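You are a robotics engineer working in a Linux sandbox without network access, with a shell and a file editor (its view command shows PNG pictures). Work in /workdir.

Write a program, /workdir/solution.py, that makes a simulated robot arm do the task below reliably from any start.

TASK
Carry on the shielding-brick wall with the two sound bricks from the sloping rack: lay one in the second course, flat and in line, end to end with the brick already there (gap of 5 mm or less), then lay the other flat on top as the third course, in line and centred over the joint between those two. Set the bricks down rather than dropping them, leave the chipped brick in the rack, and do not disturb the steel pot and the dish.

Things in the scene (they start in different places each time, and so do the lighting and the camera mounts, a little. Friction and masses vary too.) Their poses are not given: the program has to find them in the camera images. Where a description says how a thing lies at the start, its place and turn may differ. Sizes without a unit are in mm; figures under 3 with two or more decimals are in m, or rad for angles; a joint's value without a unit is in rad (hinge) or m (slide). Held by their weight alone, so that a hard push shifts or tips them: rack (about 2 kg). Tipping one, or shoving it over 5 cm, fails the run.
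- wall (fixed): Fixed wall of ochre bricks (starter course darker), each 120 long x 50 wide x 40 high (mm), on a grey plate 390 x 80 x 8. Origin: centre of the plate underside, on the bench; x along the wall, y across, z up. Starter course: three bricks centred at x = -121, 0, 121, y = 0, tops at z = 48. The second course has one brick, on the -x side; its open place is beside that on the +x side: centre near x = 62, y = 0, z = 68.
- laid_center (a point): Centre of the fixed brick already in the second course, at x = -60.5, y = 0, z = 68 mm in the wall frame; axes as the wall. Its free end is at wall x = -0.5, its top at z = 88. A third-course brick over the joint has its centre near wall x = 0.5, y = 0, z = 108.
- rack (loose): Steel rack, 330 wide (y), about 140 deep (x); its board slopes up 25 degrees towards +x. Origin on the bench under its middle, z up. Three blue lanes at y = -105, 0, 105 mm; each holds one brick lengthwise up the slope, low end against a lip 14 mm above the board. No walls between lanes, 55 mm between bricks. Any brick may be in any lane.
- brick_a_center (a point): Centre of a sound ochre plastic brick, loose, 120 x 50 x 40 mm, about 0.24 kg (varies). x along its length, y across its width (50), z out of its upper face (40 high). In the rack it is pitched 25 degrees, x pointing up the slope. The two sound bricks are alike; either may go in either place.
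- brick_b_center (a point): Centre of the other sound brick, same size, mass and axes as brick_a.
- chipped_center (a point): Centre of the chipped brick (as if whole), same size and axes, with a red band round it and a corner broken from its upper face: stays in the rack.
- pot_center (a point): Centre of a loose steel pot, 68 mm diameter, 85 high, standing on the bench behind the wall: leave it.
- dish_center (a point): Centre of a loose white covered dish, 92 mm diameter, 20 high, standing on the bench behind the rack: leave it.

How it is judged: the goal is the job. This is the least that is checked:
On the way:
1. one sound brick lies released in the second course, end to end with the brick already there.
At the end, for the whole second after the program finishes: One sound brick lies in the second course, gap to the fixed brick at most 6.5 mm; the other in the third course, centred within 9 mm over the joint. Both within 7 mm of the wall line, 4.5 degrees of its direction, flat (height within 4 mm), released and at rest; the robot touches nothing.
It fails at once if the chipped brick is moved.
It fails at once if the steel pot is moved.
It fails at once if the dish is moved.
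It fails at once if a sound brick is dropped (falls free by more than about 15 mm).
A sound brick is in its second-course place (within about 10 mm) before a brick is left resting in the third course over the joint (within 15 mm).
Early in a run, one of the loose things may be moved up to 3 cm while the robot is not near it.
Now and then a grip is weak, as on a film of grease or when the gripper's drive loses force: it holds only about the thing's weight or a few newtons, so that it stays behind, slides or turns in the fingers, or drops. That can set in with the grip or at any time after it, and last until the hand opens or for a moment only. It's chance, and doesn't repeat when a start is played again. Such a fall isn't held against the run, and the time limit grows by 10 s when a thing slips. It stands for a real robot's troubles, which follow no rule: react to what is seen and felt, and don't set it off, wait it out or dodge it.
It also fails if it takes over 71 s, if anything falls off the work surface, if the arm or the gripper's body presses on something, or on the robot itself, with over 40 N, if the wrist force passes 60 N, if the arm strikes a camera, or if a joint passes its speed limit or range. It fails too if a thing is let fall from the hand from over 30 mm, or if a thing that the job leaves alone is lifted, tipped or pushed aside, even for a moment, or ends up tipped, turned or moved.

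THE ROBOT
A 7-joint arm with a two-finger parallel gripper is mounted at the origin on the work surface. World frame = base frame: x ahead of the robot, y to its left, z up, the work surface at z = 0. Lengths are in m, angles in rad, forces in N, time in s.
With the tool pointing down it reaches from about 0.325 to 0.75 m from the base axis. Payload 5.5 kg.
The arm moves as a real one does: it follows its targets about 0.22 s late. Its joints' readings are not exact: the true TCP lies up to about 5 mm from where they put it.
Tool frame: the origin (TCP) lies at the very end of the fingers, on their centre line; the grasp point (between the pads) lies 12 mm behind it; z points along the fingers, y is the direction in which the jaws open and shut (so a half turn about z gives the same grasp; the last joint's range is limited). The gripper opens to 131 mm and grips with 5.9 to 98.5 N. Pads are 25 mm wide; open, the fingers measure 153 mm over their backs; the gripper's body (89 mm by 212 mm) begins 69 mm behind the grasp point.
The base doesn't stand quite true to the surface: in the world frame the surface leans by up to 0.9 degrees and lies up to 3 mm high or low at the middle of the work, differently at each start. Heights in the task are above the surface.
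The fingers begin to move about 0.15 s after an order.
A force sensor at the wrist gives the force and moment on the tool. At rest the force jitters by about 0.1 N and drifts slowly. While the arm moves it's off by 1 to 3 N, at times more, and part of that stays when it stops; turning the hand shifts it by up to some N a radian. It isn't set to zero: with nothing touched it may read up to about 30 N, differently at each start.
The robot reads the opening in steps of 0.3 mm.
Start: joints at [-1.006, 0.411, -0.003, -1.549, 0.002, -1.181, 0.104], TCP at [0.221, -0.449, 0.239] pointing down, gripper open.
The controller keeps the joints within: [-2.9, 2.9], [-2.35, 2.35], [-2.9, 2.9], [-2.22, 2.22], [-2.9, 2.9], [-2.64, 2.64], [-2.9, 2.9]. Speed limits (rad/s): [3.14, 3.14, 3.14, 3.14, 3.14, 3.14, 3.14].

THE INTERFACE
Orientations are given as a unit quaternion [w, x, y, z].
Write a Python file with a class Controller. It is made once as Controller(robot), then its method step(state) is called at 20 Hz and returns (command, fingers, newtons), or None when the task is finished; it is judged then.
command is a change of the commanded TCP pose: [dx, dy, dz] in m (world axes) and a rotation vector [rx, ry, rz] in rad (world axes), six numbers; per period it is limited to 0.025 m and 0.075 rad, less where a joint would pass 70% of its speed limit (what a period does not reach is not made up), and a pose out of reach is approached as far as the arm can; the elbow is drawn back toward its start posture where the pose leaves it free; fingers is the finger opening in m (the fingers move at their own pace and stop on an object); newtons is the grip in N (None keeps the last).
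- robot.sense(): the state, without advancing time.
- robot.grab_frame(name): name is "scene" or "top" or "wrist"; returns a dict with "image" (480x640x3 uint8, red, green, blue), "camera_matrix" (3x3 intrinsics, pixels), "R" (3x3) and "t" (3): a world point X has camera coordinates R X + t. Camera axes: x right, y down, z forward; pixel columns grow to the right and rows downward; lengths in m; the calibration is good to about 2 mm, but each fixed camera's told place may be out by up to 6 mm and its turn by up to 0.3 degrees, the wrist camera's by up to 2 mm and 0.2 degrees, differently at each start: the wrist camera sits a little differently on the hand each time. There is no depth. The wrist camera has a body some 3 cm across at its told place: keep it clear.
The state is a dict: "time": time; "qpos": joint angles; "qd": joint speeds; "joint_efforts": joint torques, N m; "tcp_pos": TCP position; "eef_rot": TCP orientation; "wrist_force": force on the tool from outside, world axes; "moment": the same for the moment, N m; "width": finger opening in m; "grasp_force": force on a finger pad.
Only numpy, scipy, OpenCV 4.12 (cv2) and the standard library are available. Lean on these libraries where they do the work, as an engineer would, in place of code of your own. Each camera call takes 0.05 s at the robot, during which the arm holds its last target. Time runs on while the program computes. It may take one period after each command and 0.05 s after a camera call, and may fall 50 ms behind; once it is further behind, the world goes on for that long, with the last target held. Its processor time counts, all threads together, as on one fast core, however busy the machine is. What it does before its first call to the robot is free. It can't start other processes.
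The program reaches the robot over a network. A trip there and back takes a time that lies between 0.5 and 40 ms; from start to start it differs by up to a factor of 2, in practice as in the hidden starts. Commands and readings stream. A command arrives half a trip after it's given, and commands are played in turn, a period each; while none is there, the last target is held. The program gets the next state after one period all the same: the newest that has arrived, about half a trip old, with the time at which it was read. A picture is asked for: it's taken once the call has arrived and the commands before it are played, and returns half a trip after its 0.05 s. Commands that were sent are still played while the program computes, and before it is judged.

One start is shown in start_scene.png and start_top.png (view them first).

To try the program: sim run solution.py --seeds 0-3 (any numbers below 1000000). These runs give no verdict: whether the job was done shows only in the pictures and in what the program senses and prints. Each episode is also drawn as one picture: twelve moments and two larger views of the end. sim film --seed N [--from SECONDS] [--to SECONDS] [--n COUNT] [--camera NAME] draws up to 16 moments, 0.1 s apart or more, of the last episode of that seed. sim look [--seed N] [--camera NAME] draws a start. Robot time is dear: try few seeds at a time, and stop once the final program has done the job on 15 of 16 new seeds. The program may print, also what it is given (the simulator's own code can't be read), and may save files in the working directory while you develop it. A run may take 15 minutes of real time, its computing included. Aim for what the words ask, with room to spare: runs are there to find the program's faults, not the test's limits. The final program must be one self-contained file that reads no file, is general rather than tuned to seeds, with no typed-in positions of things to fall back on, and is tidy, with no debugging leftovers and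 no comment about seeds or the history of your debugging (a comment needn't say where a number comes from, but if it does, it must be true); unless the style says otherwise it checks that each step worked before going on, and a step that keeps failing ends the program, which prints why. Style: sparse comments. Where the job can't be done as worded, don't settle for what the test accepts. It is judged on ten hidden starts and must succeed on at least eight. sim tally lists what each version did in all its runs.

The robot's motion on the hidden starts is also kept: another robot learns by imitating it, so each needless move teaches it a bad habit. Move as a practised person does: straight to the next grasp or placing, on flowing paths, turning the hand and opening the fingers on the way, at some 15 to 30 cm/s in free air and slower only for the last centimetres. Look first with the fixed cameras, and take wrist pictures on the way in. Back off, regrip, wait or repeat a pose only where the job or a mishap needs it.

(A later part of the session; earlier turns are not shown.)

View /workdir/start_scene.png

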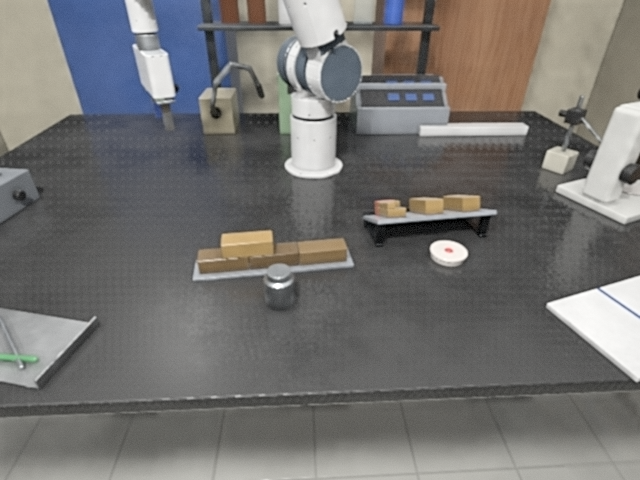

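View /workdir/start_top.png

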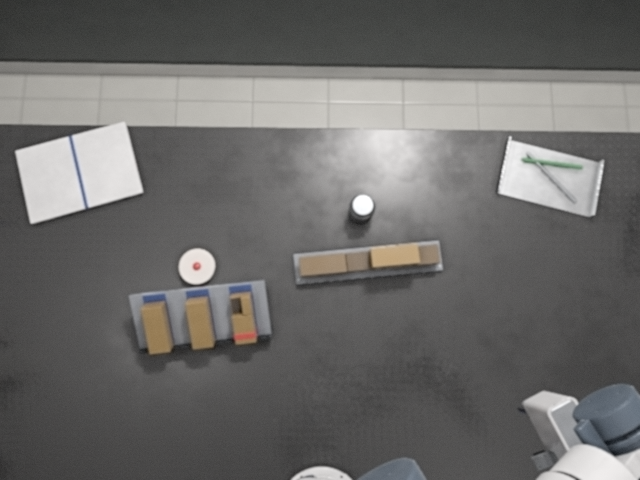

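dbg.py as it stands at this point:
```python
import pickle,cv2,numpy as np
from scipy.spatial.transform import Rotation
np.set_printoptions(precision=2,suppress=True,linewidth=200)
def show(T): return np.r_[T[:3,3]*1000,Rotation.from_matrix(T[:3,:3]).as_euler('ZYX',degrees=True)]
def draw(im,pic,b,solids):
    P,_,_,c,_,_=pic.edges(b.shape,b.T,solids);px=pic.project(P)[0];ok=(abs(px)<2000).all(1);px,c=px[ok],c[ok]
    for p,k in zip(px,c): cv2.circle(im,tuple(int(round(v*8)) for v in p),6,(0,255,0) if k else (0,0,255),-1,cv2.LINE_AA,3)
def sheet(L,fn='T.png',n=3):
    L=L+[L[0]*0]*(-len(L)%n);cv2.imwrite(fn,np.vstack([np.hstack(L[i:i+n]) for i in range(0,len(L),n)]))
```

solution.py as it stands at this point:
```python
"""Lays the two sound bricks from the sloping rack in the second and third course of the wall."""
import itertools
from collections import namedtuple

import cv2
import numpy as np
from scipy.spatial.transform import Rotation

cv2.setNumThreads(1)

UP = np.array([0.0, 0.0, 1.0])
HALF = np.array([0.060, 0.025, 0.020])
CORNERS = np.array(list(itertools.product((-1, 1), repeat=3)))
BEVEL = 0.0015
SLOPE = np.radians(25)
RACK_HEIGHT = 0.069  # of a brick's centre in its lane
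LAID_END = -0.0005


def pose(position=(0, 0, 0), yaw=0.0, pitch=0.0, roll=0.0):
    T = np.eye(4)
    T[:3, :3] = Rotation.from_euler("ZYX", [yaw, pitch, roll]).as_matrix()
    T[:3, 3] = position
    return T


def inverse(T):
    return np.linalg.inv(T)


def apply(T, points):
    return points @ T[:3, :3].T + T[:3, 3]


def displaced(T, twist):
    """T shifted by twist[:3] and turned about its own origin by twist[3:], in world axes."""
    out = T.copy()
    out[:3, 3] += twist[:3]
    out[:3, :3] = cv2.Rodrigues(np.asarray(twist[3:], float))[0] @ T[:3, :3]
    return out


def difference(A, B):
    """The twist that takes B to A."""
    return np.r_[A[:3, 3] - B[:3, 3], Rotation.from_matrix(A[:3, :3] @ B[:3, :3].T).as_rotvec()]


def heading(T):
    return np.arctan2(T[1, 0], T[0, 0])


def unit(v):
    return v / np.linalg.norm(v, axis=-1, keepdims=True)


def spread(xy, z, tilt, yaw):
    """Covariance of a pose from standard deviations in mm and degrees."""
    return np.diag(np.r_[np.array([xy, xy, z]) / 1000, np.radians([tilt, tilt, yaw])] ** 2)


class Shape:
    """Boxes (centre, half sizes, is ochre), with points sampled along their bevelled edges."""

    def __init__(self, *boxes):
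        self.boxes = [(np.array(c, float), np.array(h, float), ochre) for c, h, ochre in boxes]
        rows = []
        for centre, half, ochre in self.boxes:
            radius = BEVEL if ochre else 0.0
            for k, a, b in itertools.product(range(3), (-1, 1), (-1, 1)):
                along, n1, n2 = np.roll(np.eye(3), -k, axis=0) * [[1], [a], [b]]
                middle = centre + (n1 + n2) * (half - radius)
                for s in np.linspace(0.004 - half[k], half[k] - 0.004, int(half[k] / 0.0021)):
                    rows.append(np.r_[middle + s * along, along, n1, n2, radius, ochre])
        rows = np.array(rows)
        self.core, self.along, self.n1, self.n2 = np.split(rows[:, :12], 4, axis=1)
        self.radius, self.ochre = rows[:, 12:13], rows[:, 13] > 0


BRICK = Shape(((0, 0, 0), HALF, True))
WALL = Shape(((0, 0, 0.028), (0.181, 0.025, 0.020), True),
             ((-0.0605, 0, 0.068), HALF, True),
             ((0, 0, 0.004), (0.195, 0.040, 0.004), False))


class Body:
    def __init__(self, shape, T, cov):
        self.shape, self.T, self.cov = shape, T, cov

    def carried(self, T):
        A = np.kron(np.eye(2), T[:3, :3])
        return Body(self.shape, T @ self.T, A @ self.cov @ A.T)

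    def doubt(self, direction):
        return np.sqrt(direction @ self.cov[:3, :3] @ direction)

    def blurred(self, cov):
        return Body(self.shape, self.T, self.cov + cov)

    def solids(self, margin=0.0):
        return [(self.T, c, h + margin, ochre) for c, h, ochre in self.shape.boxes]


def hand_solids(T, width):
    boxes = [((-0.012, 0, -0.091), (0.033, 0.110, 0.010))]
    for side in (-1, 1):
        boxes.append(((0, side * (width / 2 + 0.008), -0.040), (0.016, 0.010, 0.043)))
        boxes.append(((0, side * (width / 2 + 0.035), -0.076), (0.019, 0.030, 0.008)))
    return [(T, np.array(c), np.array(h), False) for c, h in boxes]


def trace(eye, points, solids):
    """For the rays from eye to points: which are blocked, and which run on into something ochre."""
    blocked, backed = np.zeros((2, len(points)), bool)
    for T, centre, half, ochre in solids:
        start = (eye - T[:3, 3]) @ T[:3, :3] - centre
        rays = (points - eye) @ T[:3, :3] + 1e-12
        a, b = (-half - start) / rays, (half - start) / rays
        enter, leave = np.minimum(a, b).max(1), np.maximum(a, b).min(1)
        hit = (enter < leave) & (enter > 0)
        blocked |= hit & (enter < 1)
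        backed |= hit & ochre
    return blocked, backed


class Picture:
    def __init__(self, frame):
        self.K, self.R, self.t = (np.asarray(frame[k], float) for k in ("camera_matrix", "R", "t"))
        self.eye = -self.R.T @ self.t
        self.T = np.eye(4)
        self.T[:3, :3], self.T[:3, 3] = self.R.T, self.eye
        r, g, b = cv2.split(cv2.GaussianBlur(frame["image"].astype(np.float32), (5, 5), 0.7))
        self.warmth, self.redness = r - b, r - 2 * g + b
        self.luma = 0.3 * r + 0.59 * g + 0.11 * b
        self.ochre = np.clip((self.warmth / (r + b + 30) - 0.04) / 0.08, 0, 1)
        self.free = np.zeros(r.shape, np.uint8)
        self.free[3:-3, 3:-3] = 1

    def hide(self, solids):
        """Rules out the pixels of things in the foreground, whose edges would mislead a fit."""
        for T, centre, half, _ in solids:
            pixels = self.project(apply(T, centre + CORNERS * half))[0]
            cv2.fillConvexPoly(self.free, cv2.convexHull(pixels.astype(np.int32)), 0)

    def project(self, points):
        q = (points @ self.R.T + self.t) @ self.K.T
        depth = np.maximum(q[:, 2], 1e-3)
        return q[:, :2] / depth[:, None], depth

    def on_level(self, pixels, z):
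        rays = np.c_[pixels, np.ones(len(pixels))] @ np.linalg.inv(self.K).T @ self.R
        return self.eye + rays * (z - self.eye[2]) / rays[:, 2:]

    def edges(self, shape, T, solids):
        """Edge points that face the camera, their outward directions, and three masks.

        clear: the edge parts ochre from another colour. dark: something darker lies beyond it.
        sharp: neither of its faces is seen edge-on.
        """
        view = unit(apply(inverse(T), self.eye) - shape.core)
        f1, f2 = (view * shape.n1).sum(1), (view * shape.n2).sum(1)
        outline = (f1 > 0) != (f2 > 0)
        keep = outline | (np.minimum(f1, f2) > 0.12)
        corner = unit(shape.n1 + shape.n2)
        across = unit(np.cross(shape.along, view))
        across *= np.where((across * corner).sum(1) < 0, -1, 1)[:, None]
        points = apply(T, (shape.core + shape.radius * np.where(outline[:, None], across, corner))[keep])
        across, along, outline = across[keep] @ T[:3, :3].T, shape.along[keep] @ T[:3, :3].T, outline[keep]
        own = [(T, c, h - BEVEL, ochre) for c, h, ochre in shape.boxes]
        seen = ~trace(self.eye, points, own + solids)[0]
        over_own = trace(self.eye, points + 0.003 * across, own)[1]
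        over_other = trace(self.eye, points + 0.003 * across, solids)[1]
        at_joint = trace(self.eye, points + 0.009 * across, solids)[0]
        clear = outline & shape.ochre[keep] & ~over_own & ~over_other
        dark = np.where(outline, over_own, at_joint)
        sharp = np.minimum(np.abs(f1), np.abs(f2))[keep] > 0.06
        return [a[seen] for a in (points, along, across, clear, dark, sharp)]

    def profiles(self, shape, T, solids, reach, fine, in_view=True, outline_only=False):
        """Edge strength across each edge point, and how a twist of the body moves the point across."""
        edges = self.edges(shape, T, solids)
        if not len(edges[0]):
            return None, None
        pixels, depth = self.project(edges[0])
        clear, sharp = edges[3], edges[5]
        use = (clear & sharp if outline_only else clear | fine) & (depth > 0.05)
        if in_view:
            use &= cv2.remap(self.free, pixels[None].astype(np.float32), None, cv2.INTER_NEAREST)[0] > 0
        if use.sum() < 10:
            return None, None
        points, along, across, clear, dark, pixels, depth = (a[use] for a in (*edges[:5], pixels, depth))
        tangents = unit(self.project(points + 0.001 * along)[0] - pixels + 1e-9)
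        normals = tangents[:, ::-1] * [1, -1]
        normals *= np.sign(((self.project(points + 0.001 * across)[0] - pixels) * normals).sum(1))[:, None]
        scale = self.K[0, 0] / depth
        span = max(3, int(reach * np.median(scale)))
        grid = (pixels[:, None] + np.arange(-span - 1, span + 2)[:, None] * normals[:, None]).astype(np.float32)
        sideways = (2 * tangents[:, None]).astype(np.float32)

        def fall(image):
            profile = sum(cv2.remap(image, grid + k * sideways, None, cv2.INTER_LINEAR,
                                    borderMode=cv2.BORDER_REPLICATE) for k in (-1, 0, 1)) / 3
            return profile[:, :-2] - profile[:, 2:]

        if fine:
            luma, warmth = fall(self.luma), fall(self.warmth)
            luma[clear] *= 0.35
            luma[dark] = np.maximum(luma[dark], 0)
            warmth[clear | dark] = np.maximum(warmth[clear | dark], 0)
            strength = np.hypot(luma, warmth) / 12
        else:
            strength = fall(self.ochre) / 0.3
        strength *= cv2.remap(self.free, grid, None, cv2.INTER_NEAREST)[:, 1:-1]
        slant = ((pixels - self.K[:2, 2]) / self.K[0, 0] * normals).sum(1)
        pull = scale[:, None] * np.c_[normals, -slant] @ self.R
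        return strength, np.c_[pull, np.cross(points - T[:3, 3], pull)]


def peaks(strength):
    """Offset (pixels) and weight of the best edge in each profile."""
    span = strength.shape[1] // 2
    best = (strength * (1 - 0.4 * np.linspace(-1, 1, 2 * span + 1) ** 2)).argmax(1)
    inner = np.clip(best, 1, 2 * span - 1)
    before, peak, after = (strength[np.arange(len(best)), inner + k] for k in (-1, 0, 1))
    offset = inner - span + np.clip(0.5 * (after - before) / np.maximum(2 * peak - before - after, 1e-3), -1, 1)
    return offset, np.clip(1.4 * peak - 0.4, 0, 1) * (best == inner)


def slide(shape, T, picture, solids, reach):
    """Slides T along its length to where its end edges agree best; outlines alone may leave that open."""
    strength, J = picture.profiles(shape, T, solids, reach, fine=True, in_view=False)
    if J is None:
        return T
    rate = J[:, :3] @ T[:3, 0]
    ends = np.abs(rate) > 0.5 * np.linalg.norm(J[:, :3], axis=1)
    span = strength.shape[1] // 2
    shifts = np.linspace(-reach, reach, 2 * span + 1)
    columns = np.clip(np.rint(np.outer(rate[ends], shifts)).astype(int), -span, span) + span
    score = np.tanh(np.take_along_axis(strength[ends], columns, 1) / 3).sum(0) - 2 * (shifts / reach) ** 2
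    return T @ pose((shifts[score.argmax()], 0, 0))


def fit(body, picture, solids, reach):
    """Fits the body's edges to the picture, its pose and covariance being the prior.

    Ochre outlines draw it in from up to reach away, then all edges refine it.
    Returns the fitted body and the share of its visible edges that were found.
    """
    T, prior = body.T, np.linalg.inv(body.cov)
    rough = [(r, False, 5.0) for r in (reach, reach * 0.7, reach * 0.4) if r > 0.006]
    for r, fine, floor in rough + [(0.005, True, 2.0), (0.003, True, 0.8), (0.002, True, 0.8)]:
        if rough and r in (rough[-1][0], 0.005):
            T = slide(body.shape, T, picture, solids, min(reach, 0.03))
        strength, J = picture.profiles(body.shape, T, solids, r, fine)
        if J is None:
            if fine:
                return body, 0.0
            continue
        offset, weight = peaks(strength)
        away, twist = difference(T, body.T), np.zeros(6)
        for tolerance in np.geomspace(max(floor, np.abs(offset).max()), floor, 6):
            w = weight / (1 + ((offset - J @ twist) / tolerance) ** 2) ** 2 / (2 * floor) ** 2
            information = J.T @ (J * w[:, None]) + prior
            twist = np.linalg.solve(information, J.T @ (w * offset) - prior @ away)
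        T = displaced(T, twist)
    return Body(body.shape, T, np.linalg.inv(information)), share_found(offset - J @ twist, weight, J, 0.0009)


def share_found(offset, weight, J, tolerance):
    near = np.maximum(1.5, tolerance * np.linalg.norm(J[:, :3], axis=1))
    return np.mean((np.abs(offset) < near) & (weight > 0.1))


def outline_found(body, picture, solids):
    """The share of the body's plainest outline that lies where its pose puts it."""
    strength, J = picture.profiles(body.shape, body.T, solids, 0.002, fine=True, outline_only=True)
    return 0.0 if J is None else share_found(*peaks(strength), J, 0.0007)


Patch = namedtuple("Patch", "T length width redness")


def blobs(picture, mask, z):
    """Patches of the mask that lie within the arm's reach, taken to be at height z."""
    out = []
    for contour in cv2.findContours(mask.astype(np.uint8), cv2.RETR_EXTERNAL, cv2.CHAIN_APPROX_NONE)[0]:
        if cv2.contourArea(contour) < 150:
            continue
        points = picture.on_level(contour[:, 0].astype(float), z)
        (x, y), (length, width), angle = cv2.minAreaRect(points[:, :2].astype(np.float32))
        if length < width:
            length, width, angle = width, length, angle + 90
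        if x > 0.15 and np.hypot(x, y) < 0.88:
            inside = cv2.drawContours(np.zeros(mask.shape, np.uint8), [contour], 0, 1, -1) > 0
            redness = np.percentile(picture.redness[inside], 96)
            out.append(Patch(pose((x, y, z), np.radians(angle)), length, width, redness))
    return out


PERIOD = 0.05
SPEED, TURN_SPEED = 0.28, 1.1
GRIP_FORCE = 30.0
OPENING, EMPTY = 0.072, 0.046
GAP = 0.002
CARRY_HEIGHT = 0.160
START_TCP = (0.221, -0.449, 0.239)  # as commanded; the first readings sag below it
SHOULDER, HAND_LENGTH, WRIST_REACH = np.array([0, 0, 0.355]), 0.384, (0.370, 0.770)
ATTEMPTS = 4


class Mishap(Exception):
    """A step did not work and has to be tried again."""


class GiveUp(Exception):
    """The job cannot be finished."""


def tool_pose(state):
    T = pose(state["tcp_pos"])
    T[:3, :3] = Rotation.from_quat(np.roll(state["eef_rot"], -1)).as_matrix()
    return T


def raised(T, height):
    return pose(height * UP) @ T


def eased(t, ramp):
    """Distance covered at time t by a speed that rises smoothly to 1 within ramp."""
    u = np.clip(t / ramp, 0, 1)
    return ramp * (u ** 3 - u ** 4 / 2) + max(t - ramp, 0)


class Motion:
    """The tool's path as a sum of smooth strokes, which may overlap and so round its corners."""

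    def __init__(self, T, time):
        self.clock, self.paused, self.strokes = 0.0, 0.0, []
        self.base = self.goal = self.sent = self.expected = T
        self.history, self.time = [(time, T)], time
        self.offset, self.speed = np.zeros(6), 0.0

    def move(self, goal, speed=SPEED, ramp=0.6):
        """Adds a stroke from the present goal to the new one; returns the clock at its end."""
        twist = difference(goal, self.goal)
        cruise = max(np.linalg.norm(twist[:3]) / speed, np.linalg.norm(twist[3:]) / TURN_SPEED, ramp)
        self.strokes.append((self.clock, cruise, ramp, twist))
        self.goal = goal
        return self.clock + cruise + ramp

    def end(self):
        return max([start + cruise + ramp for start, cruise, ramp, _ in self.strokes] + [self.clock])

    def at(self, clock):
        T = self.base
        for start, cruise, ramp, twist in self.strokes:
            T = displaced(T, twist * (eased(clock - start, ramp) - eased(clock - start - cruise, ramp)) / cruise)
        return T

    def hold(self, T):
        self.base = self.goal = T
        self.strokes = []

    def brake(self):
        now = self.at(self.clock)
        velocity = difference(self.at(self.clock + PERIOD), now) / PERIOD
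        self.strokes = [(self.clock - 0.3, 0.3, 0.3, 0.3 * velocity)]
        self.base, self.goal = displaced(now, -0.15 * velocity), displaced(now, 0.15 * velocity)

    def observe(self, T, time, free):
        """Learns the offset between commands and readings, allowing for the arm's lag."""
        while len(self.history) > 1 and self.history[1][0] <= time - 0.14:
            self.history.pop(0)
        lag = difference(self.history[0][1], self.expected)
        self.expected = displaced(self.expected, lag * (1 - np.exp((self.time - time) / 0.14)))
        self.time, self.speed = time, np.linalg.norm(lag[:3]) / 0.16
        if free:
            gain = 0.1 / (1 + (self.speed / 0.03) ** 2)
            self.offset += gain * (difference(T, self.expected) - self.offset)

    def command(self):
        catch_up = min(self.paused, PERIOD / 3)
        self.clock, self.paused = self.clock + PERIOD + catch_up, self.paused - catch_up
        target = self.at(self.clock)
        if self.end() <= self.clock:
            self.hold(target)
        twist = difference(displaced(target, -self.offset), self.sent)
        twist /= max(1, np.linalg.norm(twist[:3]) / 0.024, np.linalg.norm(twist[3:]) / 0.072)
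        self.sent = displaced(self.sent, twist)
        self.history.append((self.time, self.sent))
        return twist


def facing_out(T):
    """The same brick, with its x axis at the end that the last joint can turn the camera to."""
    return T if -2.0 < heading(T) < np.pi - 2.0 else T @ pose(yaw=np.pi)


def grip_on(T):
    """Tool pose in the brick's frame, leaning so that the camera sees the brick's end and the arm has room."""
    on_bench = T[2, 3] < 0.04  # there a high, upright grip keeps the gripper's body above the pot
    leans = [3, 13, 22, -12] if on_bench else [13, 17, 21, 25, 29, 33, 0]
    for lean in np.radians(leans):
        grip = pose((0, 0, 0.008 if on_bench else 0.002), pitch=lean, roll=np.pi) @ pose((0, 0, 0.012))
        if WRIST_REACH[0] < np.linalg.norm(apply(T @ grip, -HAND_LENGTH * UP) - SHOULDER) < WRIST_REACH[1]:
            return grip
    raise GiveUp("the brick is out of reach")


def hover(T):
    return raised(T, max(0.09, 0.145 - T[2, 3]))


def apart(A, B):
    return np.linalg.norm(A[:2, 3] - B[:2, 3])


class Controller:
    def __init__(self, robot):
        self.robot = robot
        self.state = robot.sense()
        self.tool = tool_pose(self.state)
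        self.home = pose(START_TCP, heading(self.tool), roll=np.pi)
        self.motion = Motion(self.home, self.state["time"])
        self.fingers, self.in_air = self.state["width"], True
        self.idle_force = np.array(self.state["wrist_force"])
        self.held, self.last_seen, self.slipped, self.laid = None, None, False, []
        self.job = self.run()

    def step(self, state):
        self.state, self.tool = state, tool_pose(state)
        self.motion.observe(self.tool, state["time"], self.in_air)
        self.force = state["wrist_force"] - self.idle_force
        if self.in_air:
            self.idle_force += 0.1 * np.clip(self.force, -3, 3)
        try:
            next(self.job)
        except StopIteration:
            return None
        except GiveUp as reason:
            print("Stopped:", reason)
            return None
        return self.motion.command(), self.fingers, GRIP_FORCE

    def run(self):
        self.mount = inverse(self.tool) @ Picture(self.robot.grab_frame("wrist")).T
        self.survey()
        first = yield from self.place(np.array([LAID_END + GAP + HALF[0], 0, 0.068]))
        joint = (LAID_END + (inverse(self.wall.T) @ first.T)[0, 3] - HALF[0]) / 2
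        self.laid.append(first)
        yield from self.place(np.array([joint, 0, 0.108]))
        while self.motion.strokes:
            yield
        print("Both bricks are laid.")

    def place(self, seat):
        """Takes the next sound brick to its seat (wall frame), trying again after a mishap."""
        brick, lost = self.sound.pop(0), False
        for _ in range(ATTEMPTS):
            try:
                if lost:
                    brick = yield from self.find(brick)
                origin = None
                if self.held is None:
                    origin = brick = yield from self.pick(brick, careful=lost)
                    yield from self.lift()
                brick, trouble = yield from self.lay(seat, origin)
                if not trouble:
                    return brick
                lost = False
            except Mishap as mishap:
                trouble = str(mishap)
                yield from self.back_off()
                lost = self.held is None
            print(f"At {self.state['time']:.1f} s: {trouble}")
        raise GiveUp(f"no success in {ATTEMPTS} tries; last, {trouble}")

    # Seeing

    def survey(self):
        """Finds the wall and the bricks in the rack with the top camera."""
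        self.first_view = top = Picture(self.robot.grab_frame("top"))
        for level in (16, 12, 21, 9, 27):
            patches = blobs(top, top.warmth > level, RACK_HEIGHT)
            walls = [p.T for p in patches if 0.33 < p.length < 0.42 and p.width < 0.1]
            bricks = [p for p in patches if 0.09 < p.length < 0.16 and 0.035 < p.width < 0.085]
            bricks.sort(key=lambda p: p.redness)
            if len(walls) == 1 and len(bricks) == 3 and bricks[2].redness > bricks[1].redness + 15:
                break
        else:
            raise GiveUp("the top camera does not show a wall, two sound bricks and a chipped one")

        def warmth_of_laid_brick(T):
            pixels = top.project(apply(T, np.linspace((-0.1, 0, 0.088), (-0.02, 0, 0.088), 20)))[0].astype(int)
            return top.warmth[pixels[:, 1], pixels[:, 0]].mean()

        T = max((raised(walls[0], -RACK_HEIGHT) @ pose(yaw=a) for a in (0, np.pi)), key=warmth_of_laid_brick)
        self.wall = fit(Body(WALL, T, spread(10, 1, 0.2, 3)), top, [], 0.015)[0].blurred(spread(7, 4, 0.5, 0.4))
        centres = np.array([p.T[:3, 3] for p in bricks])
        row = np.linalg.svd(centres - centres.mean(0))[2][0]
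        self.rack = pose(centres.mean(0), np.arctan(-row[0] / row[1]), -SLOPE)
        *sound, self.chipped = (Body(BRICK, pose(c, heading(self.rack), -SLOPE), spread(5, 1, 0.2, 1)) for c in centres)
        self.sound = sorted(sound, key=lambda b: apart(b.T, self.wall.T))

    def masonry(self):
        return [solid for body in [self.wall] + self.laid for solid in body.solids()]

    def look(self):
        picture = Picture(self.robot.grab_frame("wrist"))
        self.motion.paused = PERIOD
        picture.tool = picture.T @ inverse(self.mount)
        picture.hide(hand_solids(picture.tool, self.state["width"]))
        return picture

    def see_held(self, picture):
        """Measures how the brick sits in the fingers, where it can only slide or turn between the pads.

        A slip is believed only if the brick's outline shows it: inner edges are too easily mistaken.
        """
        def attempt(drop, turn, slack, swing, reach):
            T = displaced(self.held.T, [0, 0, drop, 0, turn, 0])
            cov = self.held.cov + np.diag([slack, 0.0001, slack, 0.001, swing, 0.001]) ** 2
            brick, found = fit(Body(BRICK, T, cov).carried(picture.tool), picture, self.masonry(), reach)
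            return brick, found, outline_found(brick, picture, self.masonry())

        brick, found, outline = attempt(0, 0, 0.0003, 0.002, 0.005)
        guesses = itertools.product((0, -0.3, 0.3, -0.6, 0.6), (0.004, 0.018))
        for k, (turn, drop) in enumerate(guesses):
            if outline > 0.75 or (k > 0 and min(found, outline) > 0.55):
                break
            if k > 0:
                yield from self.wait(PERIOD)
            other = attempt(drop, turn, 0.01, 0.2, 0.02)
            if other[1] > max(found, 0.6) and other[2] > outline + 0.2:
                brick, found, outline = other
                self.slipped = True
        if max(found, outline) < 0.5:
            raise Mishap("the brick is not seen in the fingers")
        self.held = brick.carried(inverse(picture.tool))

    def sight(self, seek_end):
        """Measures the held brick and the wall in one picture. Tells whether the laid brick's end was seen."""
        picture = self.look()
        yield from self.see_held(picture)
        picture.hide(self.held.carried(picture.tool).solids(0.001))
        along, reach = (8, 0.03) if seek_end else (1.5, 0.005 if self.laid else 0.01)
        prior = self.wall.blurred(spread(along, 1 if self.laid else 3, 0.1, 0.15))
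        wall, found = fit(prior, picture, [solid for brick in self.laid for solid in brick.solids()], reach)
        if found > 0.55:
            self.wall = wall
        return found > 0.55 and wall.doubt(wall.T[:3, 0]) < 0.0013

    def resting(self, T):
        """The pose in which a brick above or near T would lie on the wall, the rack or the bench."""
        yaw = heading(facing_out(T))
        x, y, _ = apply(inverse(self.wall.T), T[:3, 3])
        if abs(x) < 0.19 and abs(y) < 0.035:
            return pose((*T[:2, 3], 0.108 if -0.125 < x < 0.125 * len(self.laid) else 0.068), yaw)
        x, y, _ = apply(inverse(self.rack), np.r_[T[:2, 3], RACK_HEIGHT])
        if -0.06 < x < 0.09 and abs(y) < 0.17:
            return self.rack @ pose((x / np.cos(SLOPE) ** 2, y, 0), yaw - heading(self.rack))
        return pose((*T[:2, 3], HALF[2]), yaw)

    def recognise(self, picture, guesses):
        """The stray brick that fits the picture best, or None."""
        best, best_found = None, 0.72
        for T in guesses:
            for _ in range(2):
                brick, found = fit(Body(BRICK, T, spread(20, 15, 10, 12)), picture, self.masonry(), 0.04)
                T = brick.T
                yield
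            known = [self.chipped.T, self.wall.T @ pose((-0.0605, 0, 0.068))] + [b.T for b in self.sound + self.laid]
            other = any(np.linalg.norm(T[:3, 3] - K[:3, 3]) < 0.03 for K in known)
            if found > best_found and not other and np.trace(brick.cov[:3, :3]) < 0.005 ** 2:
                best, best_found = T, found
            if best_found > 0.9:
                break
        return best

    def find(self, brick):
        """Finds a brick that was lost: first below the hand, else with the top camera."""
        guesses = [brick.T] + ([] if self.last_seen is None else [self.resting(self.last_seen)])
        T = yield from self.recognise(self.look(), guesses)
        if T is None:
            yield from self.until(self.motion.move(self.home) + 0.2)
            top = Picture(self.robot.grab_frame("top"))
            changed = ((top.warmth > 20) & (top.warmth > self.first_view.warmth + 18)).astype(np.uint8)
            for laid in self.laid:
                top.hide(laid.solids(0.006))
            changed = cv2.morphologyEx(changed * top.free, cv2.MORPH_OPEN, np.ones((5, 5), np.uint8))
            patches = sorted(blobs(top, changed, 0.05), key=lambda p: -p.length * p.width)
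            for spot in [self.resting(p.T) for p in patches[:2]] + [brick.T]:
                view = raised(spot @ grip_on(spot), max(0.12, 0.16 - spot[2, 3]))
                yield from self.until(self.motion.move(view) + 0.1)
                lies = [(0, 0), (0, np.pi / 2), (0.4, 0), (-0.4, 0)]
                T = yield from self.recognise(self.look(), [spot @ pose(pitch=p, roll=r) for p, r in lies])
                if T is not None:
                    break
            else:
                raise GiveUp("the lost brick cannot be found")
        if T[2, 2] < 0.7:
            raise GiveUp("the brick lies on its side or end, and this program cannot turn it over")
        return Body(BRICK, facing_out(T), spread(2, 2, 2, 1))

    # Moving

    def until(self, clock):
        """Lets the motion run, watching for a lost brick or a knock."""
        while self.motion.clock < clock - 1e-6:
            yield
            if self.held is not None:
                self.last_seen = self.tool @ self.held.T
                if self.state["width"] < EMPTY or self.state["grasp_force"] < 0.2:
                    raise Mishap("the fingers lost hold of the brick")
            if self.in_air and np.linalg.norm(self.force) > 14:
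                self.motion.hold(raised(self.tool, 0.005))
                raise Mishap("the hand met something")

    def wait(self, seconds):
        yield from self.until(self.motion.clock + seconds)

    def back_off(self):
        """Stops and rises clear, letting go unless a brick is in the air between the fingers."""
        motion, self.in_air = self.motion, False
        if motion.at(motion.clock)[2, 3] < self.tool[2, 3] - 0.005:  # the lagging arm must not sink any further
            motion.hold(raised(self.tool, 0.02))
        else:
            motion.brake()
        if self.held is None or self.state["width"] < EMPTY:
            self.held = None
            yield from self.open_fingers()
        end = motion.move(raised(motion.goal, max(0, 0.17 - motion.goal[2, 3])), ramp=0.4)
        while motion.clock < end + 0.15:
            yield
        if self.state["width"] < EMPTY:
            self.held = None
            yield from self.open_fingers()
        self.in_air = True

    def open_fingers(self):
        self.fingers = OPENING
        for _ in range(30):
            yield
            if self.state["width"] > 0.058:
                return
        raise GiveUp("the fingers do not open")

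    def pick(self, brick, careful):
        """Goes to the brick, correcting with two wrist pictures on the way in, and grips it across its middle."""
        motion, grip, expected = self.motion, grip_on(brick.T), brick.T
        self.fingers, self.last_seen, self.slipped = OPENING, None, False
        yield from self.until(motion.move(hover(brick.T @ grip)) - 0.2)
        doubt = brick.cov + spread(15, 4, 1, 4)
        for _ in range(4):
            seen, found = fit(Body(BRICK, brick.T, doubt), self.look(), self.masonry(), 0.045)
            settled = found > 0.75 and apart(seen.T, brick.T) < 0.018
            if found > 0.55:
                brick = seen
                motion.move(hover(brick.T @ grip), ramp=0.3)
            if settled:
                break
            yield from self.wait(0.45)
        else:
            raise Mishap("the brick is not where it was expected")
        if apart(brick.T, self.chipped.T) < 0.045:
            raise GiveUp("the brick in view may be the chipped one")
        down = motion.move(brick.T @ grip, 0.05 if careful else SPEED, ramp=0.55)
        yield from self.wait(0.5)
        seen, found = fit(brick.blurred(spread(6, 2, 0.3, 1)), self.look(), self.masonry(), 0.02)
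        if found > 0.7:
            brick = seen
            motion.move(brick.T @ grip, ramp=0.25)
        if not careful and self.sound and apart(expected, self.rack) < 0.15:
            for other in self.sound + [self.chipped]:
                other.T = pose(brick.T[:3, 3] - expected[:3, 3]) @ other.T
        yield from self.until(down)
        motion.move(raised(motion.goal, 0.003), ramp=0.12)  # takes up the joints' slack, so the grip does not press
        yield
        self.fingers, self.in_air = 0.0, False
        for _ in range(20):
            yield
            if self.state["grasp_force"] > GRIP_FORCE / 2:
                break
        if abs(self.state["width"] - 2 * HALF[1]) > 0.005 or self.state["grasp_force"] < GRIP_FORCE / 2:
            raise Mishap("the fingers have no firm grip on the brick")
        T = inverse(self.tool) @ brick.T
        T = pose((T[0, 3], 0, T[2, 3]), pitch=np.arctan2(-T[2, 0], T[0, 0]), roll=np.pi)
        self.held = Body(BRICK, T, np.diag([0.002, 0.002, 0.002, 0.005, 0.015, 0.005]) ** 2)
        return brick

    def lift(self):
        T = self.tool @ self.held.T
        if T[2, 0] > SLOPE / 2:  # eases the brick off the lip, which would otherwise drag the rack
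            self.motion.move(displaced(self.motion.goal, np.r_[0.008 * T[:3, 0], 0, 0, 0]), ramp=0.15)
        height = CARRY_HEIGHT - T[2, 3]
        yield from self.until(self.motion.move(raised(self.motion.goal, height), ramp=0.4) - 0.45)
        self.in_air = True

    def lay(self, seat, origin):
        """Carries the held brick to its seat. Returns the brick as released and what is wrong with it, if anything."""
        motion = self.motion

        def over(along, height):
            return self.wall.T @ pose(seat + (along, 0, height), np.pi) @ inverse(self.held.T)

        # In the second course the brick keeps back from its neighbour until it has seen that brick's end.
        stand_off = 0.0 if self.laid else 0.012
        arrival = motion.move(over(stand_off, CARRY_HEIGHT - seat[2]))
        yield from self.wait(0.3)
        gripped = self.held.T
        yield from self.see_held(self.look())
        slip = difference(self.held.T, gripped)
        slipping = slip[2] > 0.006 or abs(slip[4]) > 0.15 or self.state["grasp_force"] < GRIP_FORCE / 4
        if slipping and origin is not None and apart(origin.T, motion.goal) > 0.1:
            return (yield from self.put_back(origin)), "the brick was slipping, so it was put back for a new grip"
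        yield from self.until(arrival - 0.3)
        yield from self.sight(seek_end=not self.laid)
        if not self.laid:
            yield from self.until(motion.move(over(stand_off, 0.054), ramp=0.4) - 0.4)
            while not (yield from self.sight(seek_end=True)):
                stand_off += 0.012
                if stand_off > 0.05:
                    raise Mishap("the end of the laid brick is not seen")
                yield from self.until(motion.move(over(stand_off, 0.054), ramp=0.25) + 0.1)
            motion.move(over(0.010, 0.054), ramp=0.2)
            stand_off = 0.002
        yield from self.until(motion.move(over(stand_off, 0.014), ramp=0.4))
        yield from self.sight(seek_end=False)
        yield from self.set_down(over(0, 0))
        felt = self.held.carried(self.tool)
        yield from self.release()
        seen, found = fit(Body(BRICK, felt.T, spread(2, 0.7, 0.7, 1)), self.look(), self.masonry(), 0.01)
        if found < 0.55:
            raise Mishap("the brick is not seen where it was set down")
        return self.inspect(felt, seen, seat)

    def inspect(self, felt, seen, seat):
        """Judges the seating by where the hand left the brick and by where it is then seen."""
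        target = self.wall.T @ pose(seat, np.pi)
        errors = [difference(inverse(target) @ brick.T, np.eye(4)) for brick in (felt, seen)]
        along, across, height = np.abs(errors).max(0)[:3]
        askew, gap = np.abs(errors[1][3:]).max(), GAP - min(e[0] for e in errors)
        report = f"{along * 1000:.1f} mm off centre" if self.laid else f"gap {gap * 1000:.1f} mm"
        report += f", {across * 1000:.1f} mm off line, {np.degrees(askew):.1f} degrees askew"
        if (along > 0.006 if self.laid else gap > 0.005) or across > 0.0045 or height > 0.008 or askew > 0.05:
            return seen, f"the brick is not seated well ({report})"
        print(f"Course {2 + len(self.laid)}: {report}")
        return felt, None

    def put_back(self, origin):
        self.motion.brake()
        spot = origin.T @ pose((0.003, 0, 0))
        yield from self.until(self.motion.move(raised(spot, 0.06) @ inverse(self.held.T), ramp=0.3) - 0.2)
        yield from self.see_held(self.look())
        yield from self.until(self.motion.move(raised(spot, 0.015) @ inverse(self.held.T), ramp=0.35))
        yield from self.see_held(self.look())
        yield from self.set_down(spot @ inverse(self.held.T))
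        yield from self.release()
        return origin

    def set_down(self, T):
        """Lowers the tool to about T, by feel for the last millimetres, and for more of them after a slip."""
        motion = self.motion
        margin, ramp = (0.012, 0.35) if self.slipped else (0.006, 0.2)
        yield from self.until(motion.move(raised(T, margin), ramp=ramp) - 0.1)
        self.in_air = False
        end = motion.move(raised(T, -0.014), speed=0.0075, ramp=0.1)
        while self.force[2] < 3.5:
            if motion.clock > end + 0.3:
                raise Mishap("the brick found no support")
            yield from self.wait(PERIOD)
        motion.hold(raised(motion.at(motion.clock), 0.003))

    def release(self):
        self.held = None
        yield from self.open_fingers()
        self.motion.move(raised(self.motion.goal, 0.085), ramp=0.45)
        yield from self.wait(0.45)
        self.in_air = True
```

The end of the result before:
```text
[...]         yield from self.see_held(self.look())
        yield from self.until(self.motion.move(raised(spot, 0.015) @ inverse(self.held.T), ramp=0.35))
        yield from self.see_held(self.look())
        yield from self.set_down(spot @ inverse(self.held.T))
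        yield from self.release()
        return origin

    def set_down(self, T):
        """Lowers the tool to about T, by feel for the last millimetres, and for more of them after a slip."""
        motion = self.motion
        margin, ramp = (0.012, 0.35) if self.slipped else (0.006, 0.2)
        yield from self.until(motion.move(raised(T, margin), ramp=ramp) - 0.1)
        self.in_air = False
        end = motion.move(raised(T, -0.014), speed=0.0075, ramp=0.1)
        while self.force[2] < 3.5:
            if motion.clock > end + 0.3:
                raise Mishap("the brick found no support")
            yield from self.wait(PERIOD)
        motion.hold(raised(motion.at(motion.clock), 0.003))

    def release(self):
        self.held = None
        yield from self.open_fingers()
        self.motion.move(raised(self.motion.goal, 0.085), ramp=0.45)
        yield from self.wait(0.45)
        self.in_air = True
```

```bash
cd /workdir; python3 - <<'E'
v=open('vis.py').read();s=open('ctl.py').read()
def R(a,b):
    global s
    assert a in s,a; s=s.replace(a,b)
R('''        joint = (LAID_END + (inverse(self.wall.T) @ first.T)[0, 3] - HALF[0]) / 2
        self.laid.append(first)
        yield from self.place(np.array([joint, 0, 0.108]))
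''','''        x, _, z = apply(inverse(self.wall.T), first.T[:3, 3])
        self.laid.append(first)
        yield from self.place(np.array([(LAID_END + x - HALF[0]) / 2, 0, z + 2 * HALF[2]]))
''')
R("(0.012, 0.35) if self.slipped else (0.006, 0.2)","(0.012, 0.35) if self.slipped else (0.0045 if self.laid else 0.007, 0.2)")
R("over(stand_off, 0.014), ramp=0.4)","over(stand_off, 0.015), ramp=0.4)")
R("height > 0.008","height > 0.015")
R("self.offset, self.speed = np.zeros(6), 0.0","self.offset = np.zeros(6)")
R("self.time, self.speed = time, np.linalg.norm(lag[:3]) / 0.16","self.time = time")
R("(self.speed / 0.03)","(np.linalg.norm(lag[:3]) / 0.005)")
a=s.index("PERIOD = 0.05");b=s.index("class Mishap")
consts=s[a:b].rstrip()+"\n";s="\n\n"+s[b:]
v=v.replace("LAID_END = -0.0005\n","LAID_END = -0.0005  # in the wall frame\n\n"+consts)
open('solution.py','w').write(v+s)
E
awk 'length>120{print FILENAME": "FNR}' solution.py; sed -n 1,40p solution.py; (cat solution.py hook.py; cat <<'E'
_D = Controller
class Controller(_D):
    def survey(s):
        _D.survey(s)
        for b in s.sound + [s.chipped]: b.T = displaced(b.T, np.array([-0.017, -0.025, 0, 0, 0, 0.08]))
E
) > devf.py; sim run devf.py --seeds 16
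```

```text
"""Lays the two sound bricks from the sloping rack in the second and third course of the wall."""
import itertools
from collections import namedtuple

import cv2
import numpy as np
from scipy.spatial.transform import Rotation

cv2.setNumThreads(1)

UP = np.array([0.0, 0.0, 1.0])
HALF = np.array([0.060, 0.025, 0.020])
CORNERS = np.array(list(itertools.product((-1, 1), repeat=3)))
BEVEL = 0.0015
SLOPE = np.radians(25)
RACK_HEIGHT = 0.069  # of a brick's centre in its lane
LAID_END = -0.0005  # in the wall frame

PERIOD = 0.05
SPEED, TURN_SPEED = 0.28, 1.1
GRIP_FORCE = 30.0
OPENING, EMPTY = 0.072, 0.046
GAP = 0.002
CARRY_HEIGHT = 0.160
START_TCP = (0.221, -0.449, 0.239)  # as commanded; the first readings sag below it
SHOULDER, HAND_LENGTH, WRIST_REACH = np.array([0, 0, 0.355]), 0.384, (0.370, 0.770)
ATTEMPTS = 4


def pose(position=(0, 0, 0), yaw=0.0, pitch=0.0, roll=0.0):
    T = np.eye(4)
    T[:3, :3] = Rotation.from_euler("ZYX", [yaw, pitch, roll]).as_matrix()
    T[:3, 3] = position
    return T


def inverse(T):
    return np.linalg.inv(T)


seed 16: ran (21.75 s)
  peaks (forces smoothed over 0.04 s; joint_speed as a share of its limit): {'wrist_N': 19.52, 'joint_speed': 0.23}
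  printed:
        [ 0.45 -0.89  1.04 -0.04 -0.04 -0.1 ]    [ 1.46 -0.95  0.58 -0.03  0.16  0.06]
    Course 2: gap 1.5 mm, 1.0 mm off line, 0.2 degrees askew
        [ 0.39 -0.79 -0.24 -0.02  0.   -0.18]    [ 0.48 -0.62 -0.13 -0.15 -0.   -0.06]
    Course 3: 0.5 mm off centre, 0.8 mm off line, 0.1 degrees askew
    Both bricks are laid.
    /workdir/d/r5009.pkl min pad 30.0 q4 -1.88 cpu 0.035 pics 16
seed 16 drawn, picture: /workdir/pics/film_39_16.png
1 run
```

```bash
cd /workdir; sim run solution.py --seeds 1000-1007; sim tally | tail -3
```

```text
seed 1000: ran (20.48 s)
  peaks (forces smoothed over 0.04 s; joint_speed as a share of its limit): {'wrist_N': 13.56, 'joint_speed': 0.21}
  printed:
    Course 2: gap 1.9 mm, 1.3 mm off line, 0.4 degrees askew
    Course 3: 0.3 mm off centre, 0.9 mm off line, 0.3 degrees askew
    Both bricks are laid.
seed 1001: ran (20.1 s)
  peaks (forces smoothed over 0.04 s; joint_speed as a share of its limit): {'wrist_N': 6.62, 'joint_speed': 0.31}
  printed:
    Course 2: gap 2.0 mm, 0.4 mm off line, 0.4 degrees askew
    Course 3: 0.5 mm off centre, 0.4 mm off line, 0.3 degrees askew
    Both bricks are laid.
seed 1002: ran (20.03 s)
  peaks (forces smoothed over 0.04 s; joint_speed as a share of its limit): {'wrist_N': 4.21, 'joint_speed': 0.23}
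  printed:
    Course 2: gap 2.0 mm, 0.7 mm off line, 0.2 degrees askew
    Course 3: 0.7 mm off centre, 0.4 mm off line, 0.3 degrees askew
    Both bricks are laid.
seed 1003: ran (19.99 s)
  peaks (forces smoothed over 0.04 s; joint_speed as a share of its limit): {'wrist_N': 7.09, 'joint_speed': 0.39}
  printed:
    Course 2: gap 1.7 mm, 0.3 mm off line, 0.5 degrees askew
    Course 3: 0.7 mm off centre, 0.3 mm off line, 0.4 degrees askew
    Both bricks are laid.
seed 1004: ran (19.77 s)
  peaks (forces smoothed over 0.04 s; joint_speed as a share of its limit): {'wrist_N': 10.16, 'joint_speed': 0.39}
  printed:
    Course 2: gap 1.2 mm, 0.1 mm off line, 0.2 degrees askew
    Course 3: 1.4 mm off centre, 1.9 mm off line, 0.5 degrees askew
    Both bricks are laid.
seed 1005: ran (20.52 s)
  peaks (forces smoothed over 0.04 s; joint_speed as a share of its limit): {'wrist_N': 7.21, 'joint_speed': 0.38}
  printed:
    Course 2: gap 1.2 mm, 0.9 mm off line, 0.2 degrees askew
    Course 3: 1.2 mm off centre, 0.3 mm off line, 0.8 degrees askew
    Both bricks are laid.
seed 1006: ran (20.49 s)
  peaks (forces smoothed over 0.04 s; joint_speed as a share of its limit): {'wrist_N': 5.53, 'joint_speed': 0.23}
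  printed:
    Course 2: gap 1.3 mm, 0.3 mm off line, 0.6 degrees askew
    Course 3: 0.7 mm off centre, 0.6 mm off line, 0.9 degrees askew
    Both bricks are laid.
seed 1007: ran (19.69 s)
  peaks (forces smoothed over 0.04 s; joint_speed as a share of its limit): {'wrist_N': 13.5, 'joint_speed': 0.29}
  printed:
    Course 2: gap 2.7 mm, 0.5 mm off line, 0.1 degrees askew
    Course 3: 0.4 mm off centre, 0.9 mm off line, 0.3 degrees askew
    Both bricks are laid.
seed 1000 drawn, picture: /workdir/pics/film_47_1000.png
seed 1001 drawn, picture: /workdir/pics/film_47_1001.png
seed 1002 drawn, picture: /workdir/pics/film_47_1002.png
seed 1003 drawn, picture: /workdir/pics/film_47_1003.png
seed 1004 drawn, picture: /workdir/pics/film_47_1004.png
seed 1005 drawn, picture: /workdir/pics/film_47_1005.png
seed 1006 drawn, picture: /workdir/pics/film_47_1006.png
seed 1007 drawn, picture: /workdir/pics/film_47_1007.png
8 run
version 12, dev.py: 3 runs, on seeds 14-15,134; peak wrist force 12 N, highest fall 0 mm, largest shift of a thing to be left alone 0 mm
version 13, devf.py: 1 runs, on seeds 16; peak wrist force 20 N, highest fall 0 mm, largest shift of a thing to be left alone 0 mm
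version 14, solution.py as it stands: 8 runs, on seeds 1000-1007; peak wrist force 14 N, highest fall 0 mm, largest shift of a thing to be left alone 0 mm
```

```bash
cd /workdir; sim run solution.py --seeds 1008-1015 | grep -v drawn; sim tally; python3 - <<'E'
import cv2,glob,numpy as np
from dbg import sheet
L=[]
for s in range(1000,1016):
    im=cv2.imread(sorted(glob.glob(f'pics/film_*_{s}.png'))[-1])
    a=cv2.resize(im[510:620,950:1150],(440,242),interpolation=cv2.INTER_CUBIC);cv2.putText(a,str(s),(5,20),0,.6,(0,0,255),2)
    L.append(np.hstack([a,cv2.resize(im[675:1020,200:480],(196,242),interpolation=cv2.INTER_AREA)]))
sheet(L,n=3)
E
```

View /workdir/T.png

```text
seed 1008: ran (20.33 s)
  peaks (forces smoothed over 0.04 s; joint_speed as a share of its limit): {'wrist_N': 10.45, 'joint_speed': 0.23}
  printed:
    Course 2: gap 2.0 mm, 0.3 mm off line, 0.1 degrees askew
    Course 3: 0.8 mm off centre, 0.3 mm off line, 0.7 degrees askew
    Both bricks are laid.
seed 1009: ran (20.42 s)
  peaks (forces smoothed over 0.04 s; joint_speed as a share of its limit): {'wrist_N': 8.36, 'joint_speed': 0.34}
  printed:
    Course 2: gap 1.7 mm, 0.9 mm off line, 0.5 degrees askew
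    Course 3: 0.7 mm off centre, 0.2 mm off line, 0.4 degrees askew
    Both bricks are laid.
seed 1010: ran (19.09 s)
  peaks (forces smoothed over 0.04 s; joint_speed as a share of its limit): {'wrist_N': 6.47, 'joint_speed': 0.2}
  printed:
    Course 2: gap 2.0 mm, 0.6 mm off line, 0.6 degrees askew
    Course 3: 0.3 mm off centre, 1.0 mm off line, 0.6 degrees askew
    Both bricks are laid.
seed 1011: ran (20.63 s)
  peaks (forces smoothed over 0.04 s; joint_speed as a share of its limit): {'wrist_N': 7.24, 'joint_speed': 0.24}
  printed:
    Course 2: gap 1.3 mm, 0.2 mm off line, 0.3 degrees askew
    Course 3: 1.2 mm off centre, 0.6 mm off line, 0.3 degrees askew
    Both bricks are laid.
seed 1012: ran (19.93 s)
  peaks (forces smoothed over 0.04 s; joint_speed as a share of its limit): {'wrist_N': 12.69, 'joint_speed': 0.29}
  printed:
    Course 2: gap 1.8 mm, 0.3 mm off line, 0.1 degrees askew
    Course 3: 0.2 mm off centre, 0.3 mm off line, 0.4 degrees askew
    Both bricks are laid.
seed 1013: ran (20.19 s)
  peaks (forces smoothed over 0.04 s; joint_speed as a share of its limit): {'wrist_N': 14.5, 'joint_speed': 0.38}
  printed:
    Course 2: gap 1.4 mm, 0.5 mm off line, 0.2 degrees askew
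    Course 3: 0.5 mm off centre, 0.3 mm off line, 0.2 degrees askew
    Both bricks are laid.
seed 1014: ran (20.82 s)
  peaks (forces smoothed over 0.04 s; joint_speed as a share of its limit): {'wrist_N': 7.62, 'joint_speed': 0.21}
  printed:
    Course 2: gap 2.0 mm, 0.4 mm off line, 0.3 degrees askew
    Course 3: 0.1 mm off centre, 0.3 mm off line, 0.6 degrees askew
    Both bricks are laid.
seed 1015: ran (21.1 s)
  peaks (forces smoothed over 0.04 s; joint_speed as a share of its limit): {'wrist_N': 9.24, 'joint_speed': 0.23}
  printed:
    Course 2: gap 2.0 mm, 0.9 mm off line, 0.6 degrees askew
    Course 3: 0.9 mm off centre, 0.6 mm off line, 0.8 degrees askew
    Both bricks are laid.
8 run
versions 1-2: 10 runs
version 3, dev.py: 2 runs, on seeds 0-1; peak wrist force 23 N, highest fall 0 mm, largest shift of a thing to be left alone 0 mm
version 4, dev.py: 6 runs, on seeds 2-7; peak wrist force 17 N, highest fall 0 mm, largest shift of a thing to be left alone 1 mm
version 5, dev.py: 6 runs, on seeds 2-3,8-11; peak wrist force 28 N, highest fall 0 mm, largest shift of a thing to be left alone 4 mm
version 6, devf.py: 1 runs, on seeds 12; peak wrist force 17 N, highest fall 0 mm, largest shift of a thing to be left alone 0 mm
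version 7, devf.py: 1 runs, on seeds 13; peak wrist force 24 N, highest fall 109 mm, largest shift of a thing to be left alone 0 mm
version 8, dev.py: 2 runs, on seeds 3,8; peak wrist force 13 N, highest fall 0 mm, largest shift of a thing to be left alone 0 mm
version 9, dev.py: 5 runs, on seeds 103,118,127,134,156; peak wrist force 36 N, highest fall 2 mm, largest shift of a thing to be left alone 0 mm
version 10, devf.py: 1 runs, on seeds 134; peak wrist force 62 N, highest fall 48 mm, largest shift of a thing to be left alone 0 mm
version 11, devf.py: 1 runs, on seeds 134; peak wrist force 9 N, highest fall 53 mm, largest shift of a thing to be left alone 0 mm
version 12, dev.py: 3 runs, on seeds 14-15,134; peak wrist force 12 N, highest fall 0 mm, largest shift of a thing to be left alone 0 mm
version 13, devf.py: 1 runs, on seeds 16; peak wrist force 20 N, highest fall 0 mm, largest shift of a thing to be left alone 0 mm
version 14, solution.py as it stands: 16 runs, on seeds 1000-1015; peak wrist force 14 N, highest fall 0 mm, largest shift of a thing to be left alone 0 mm
```

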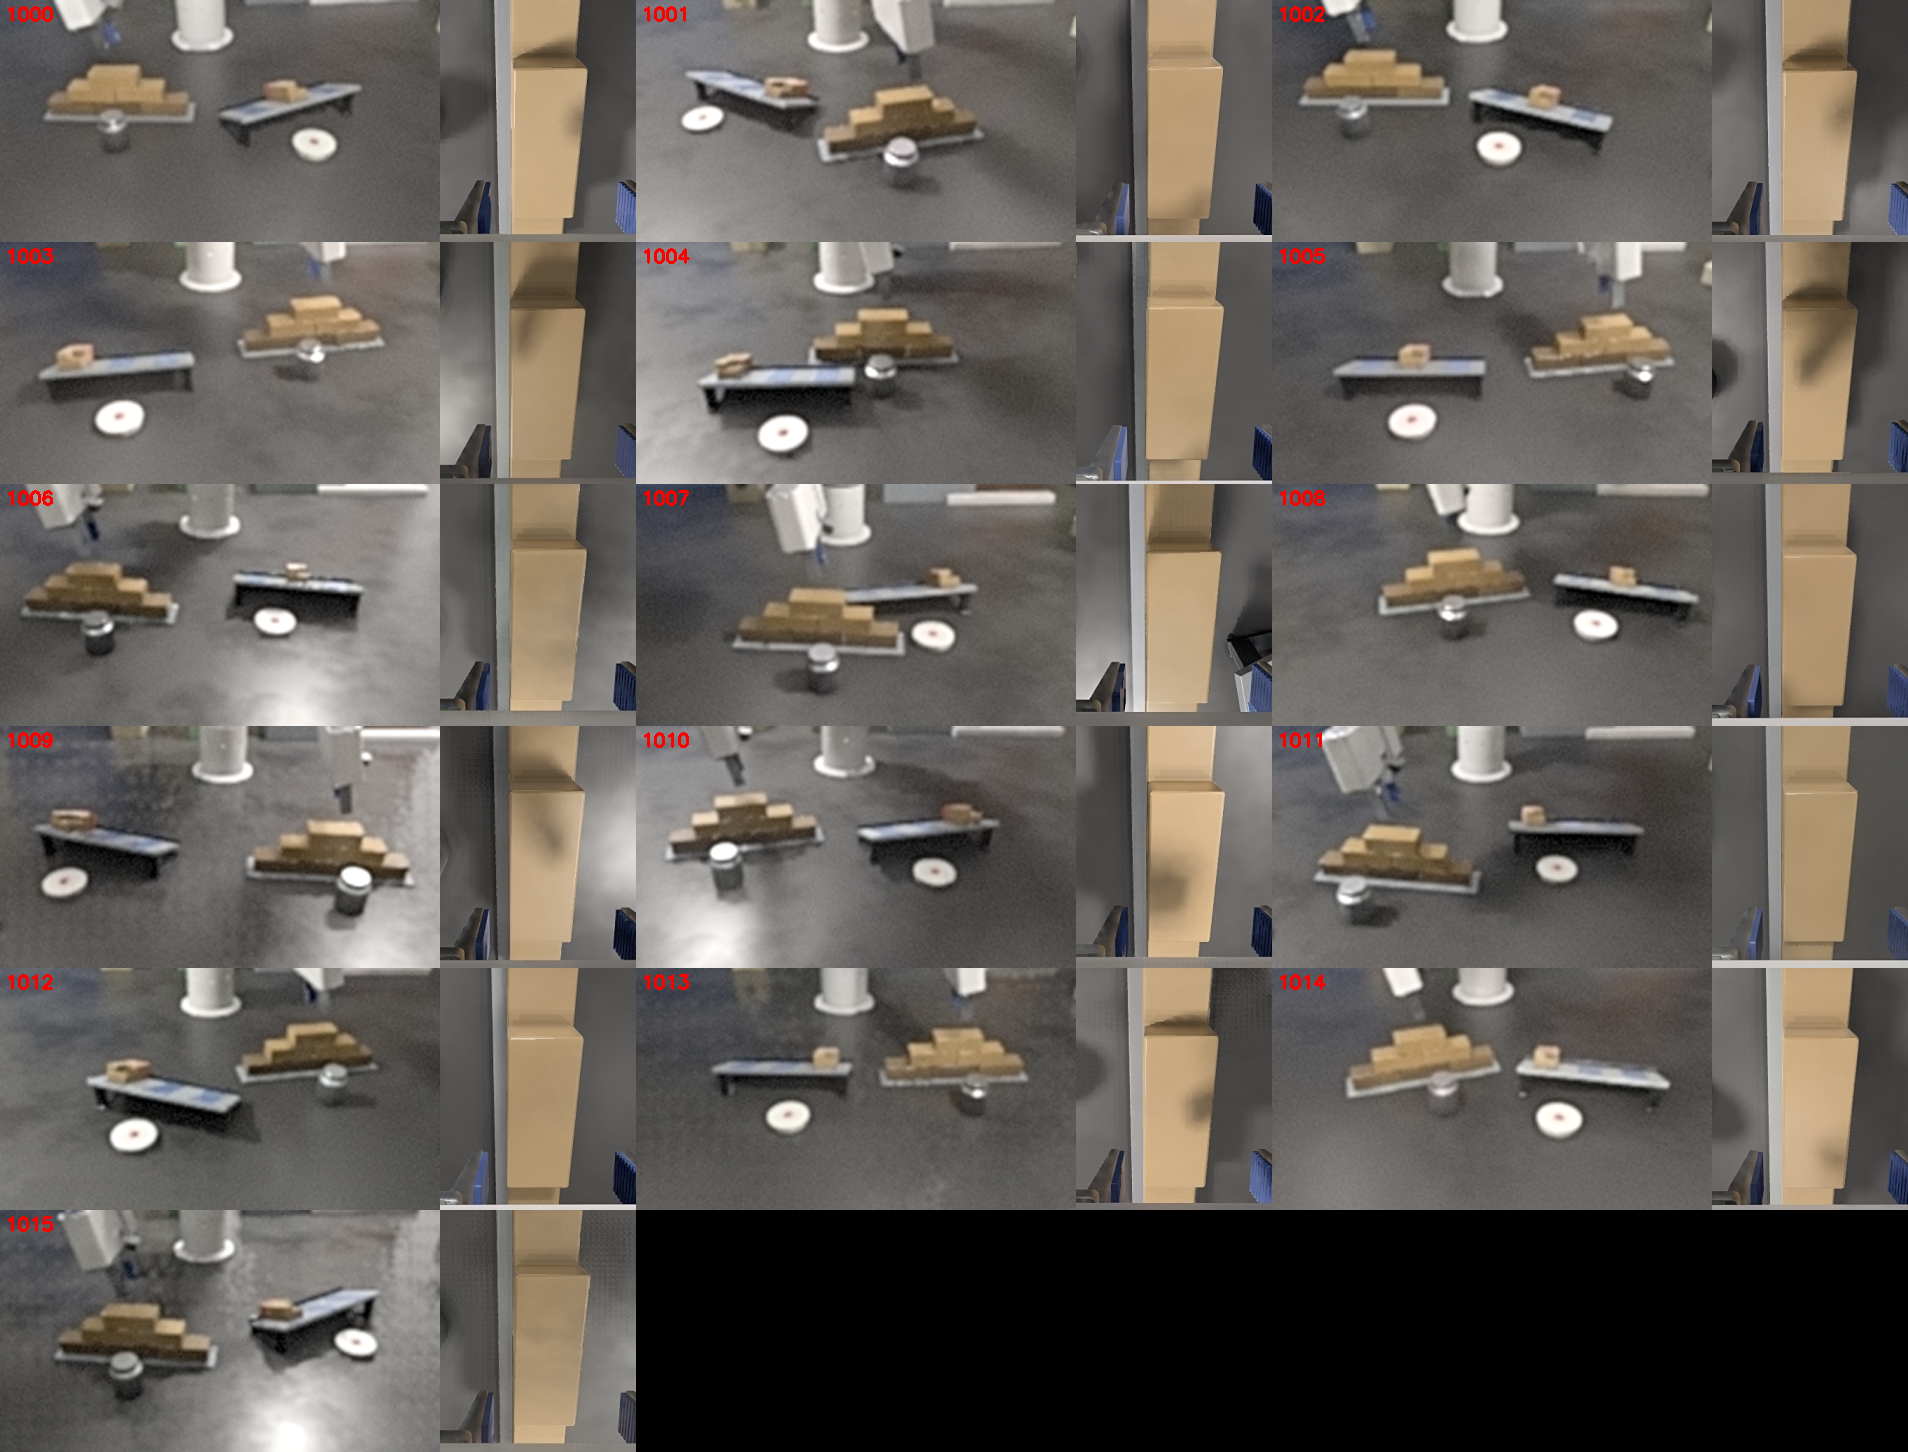

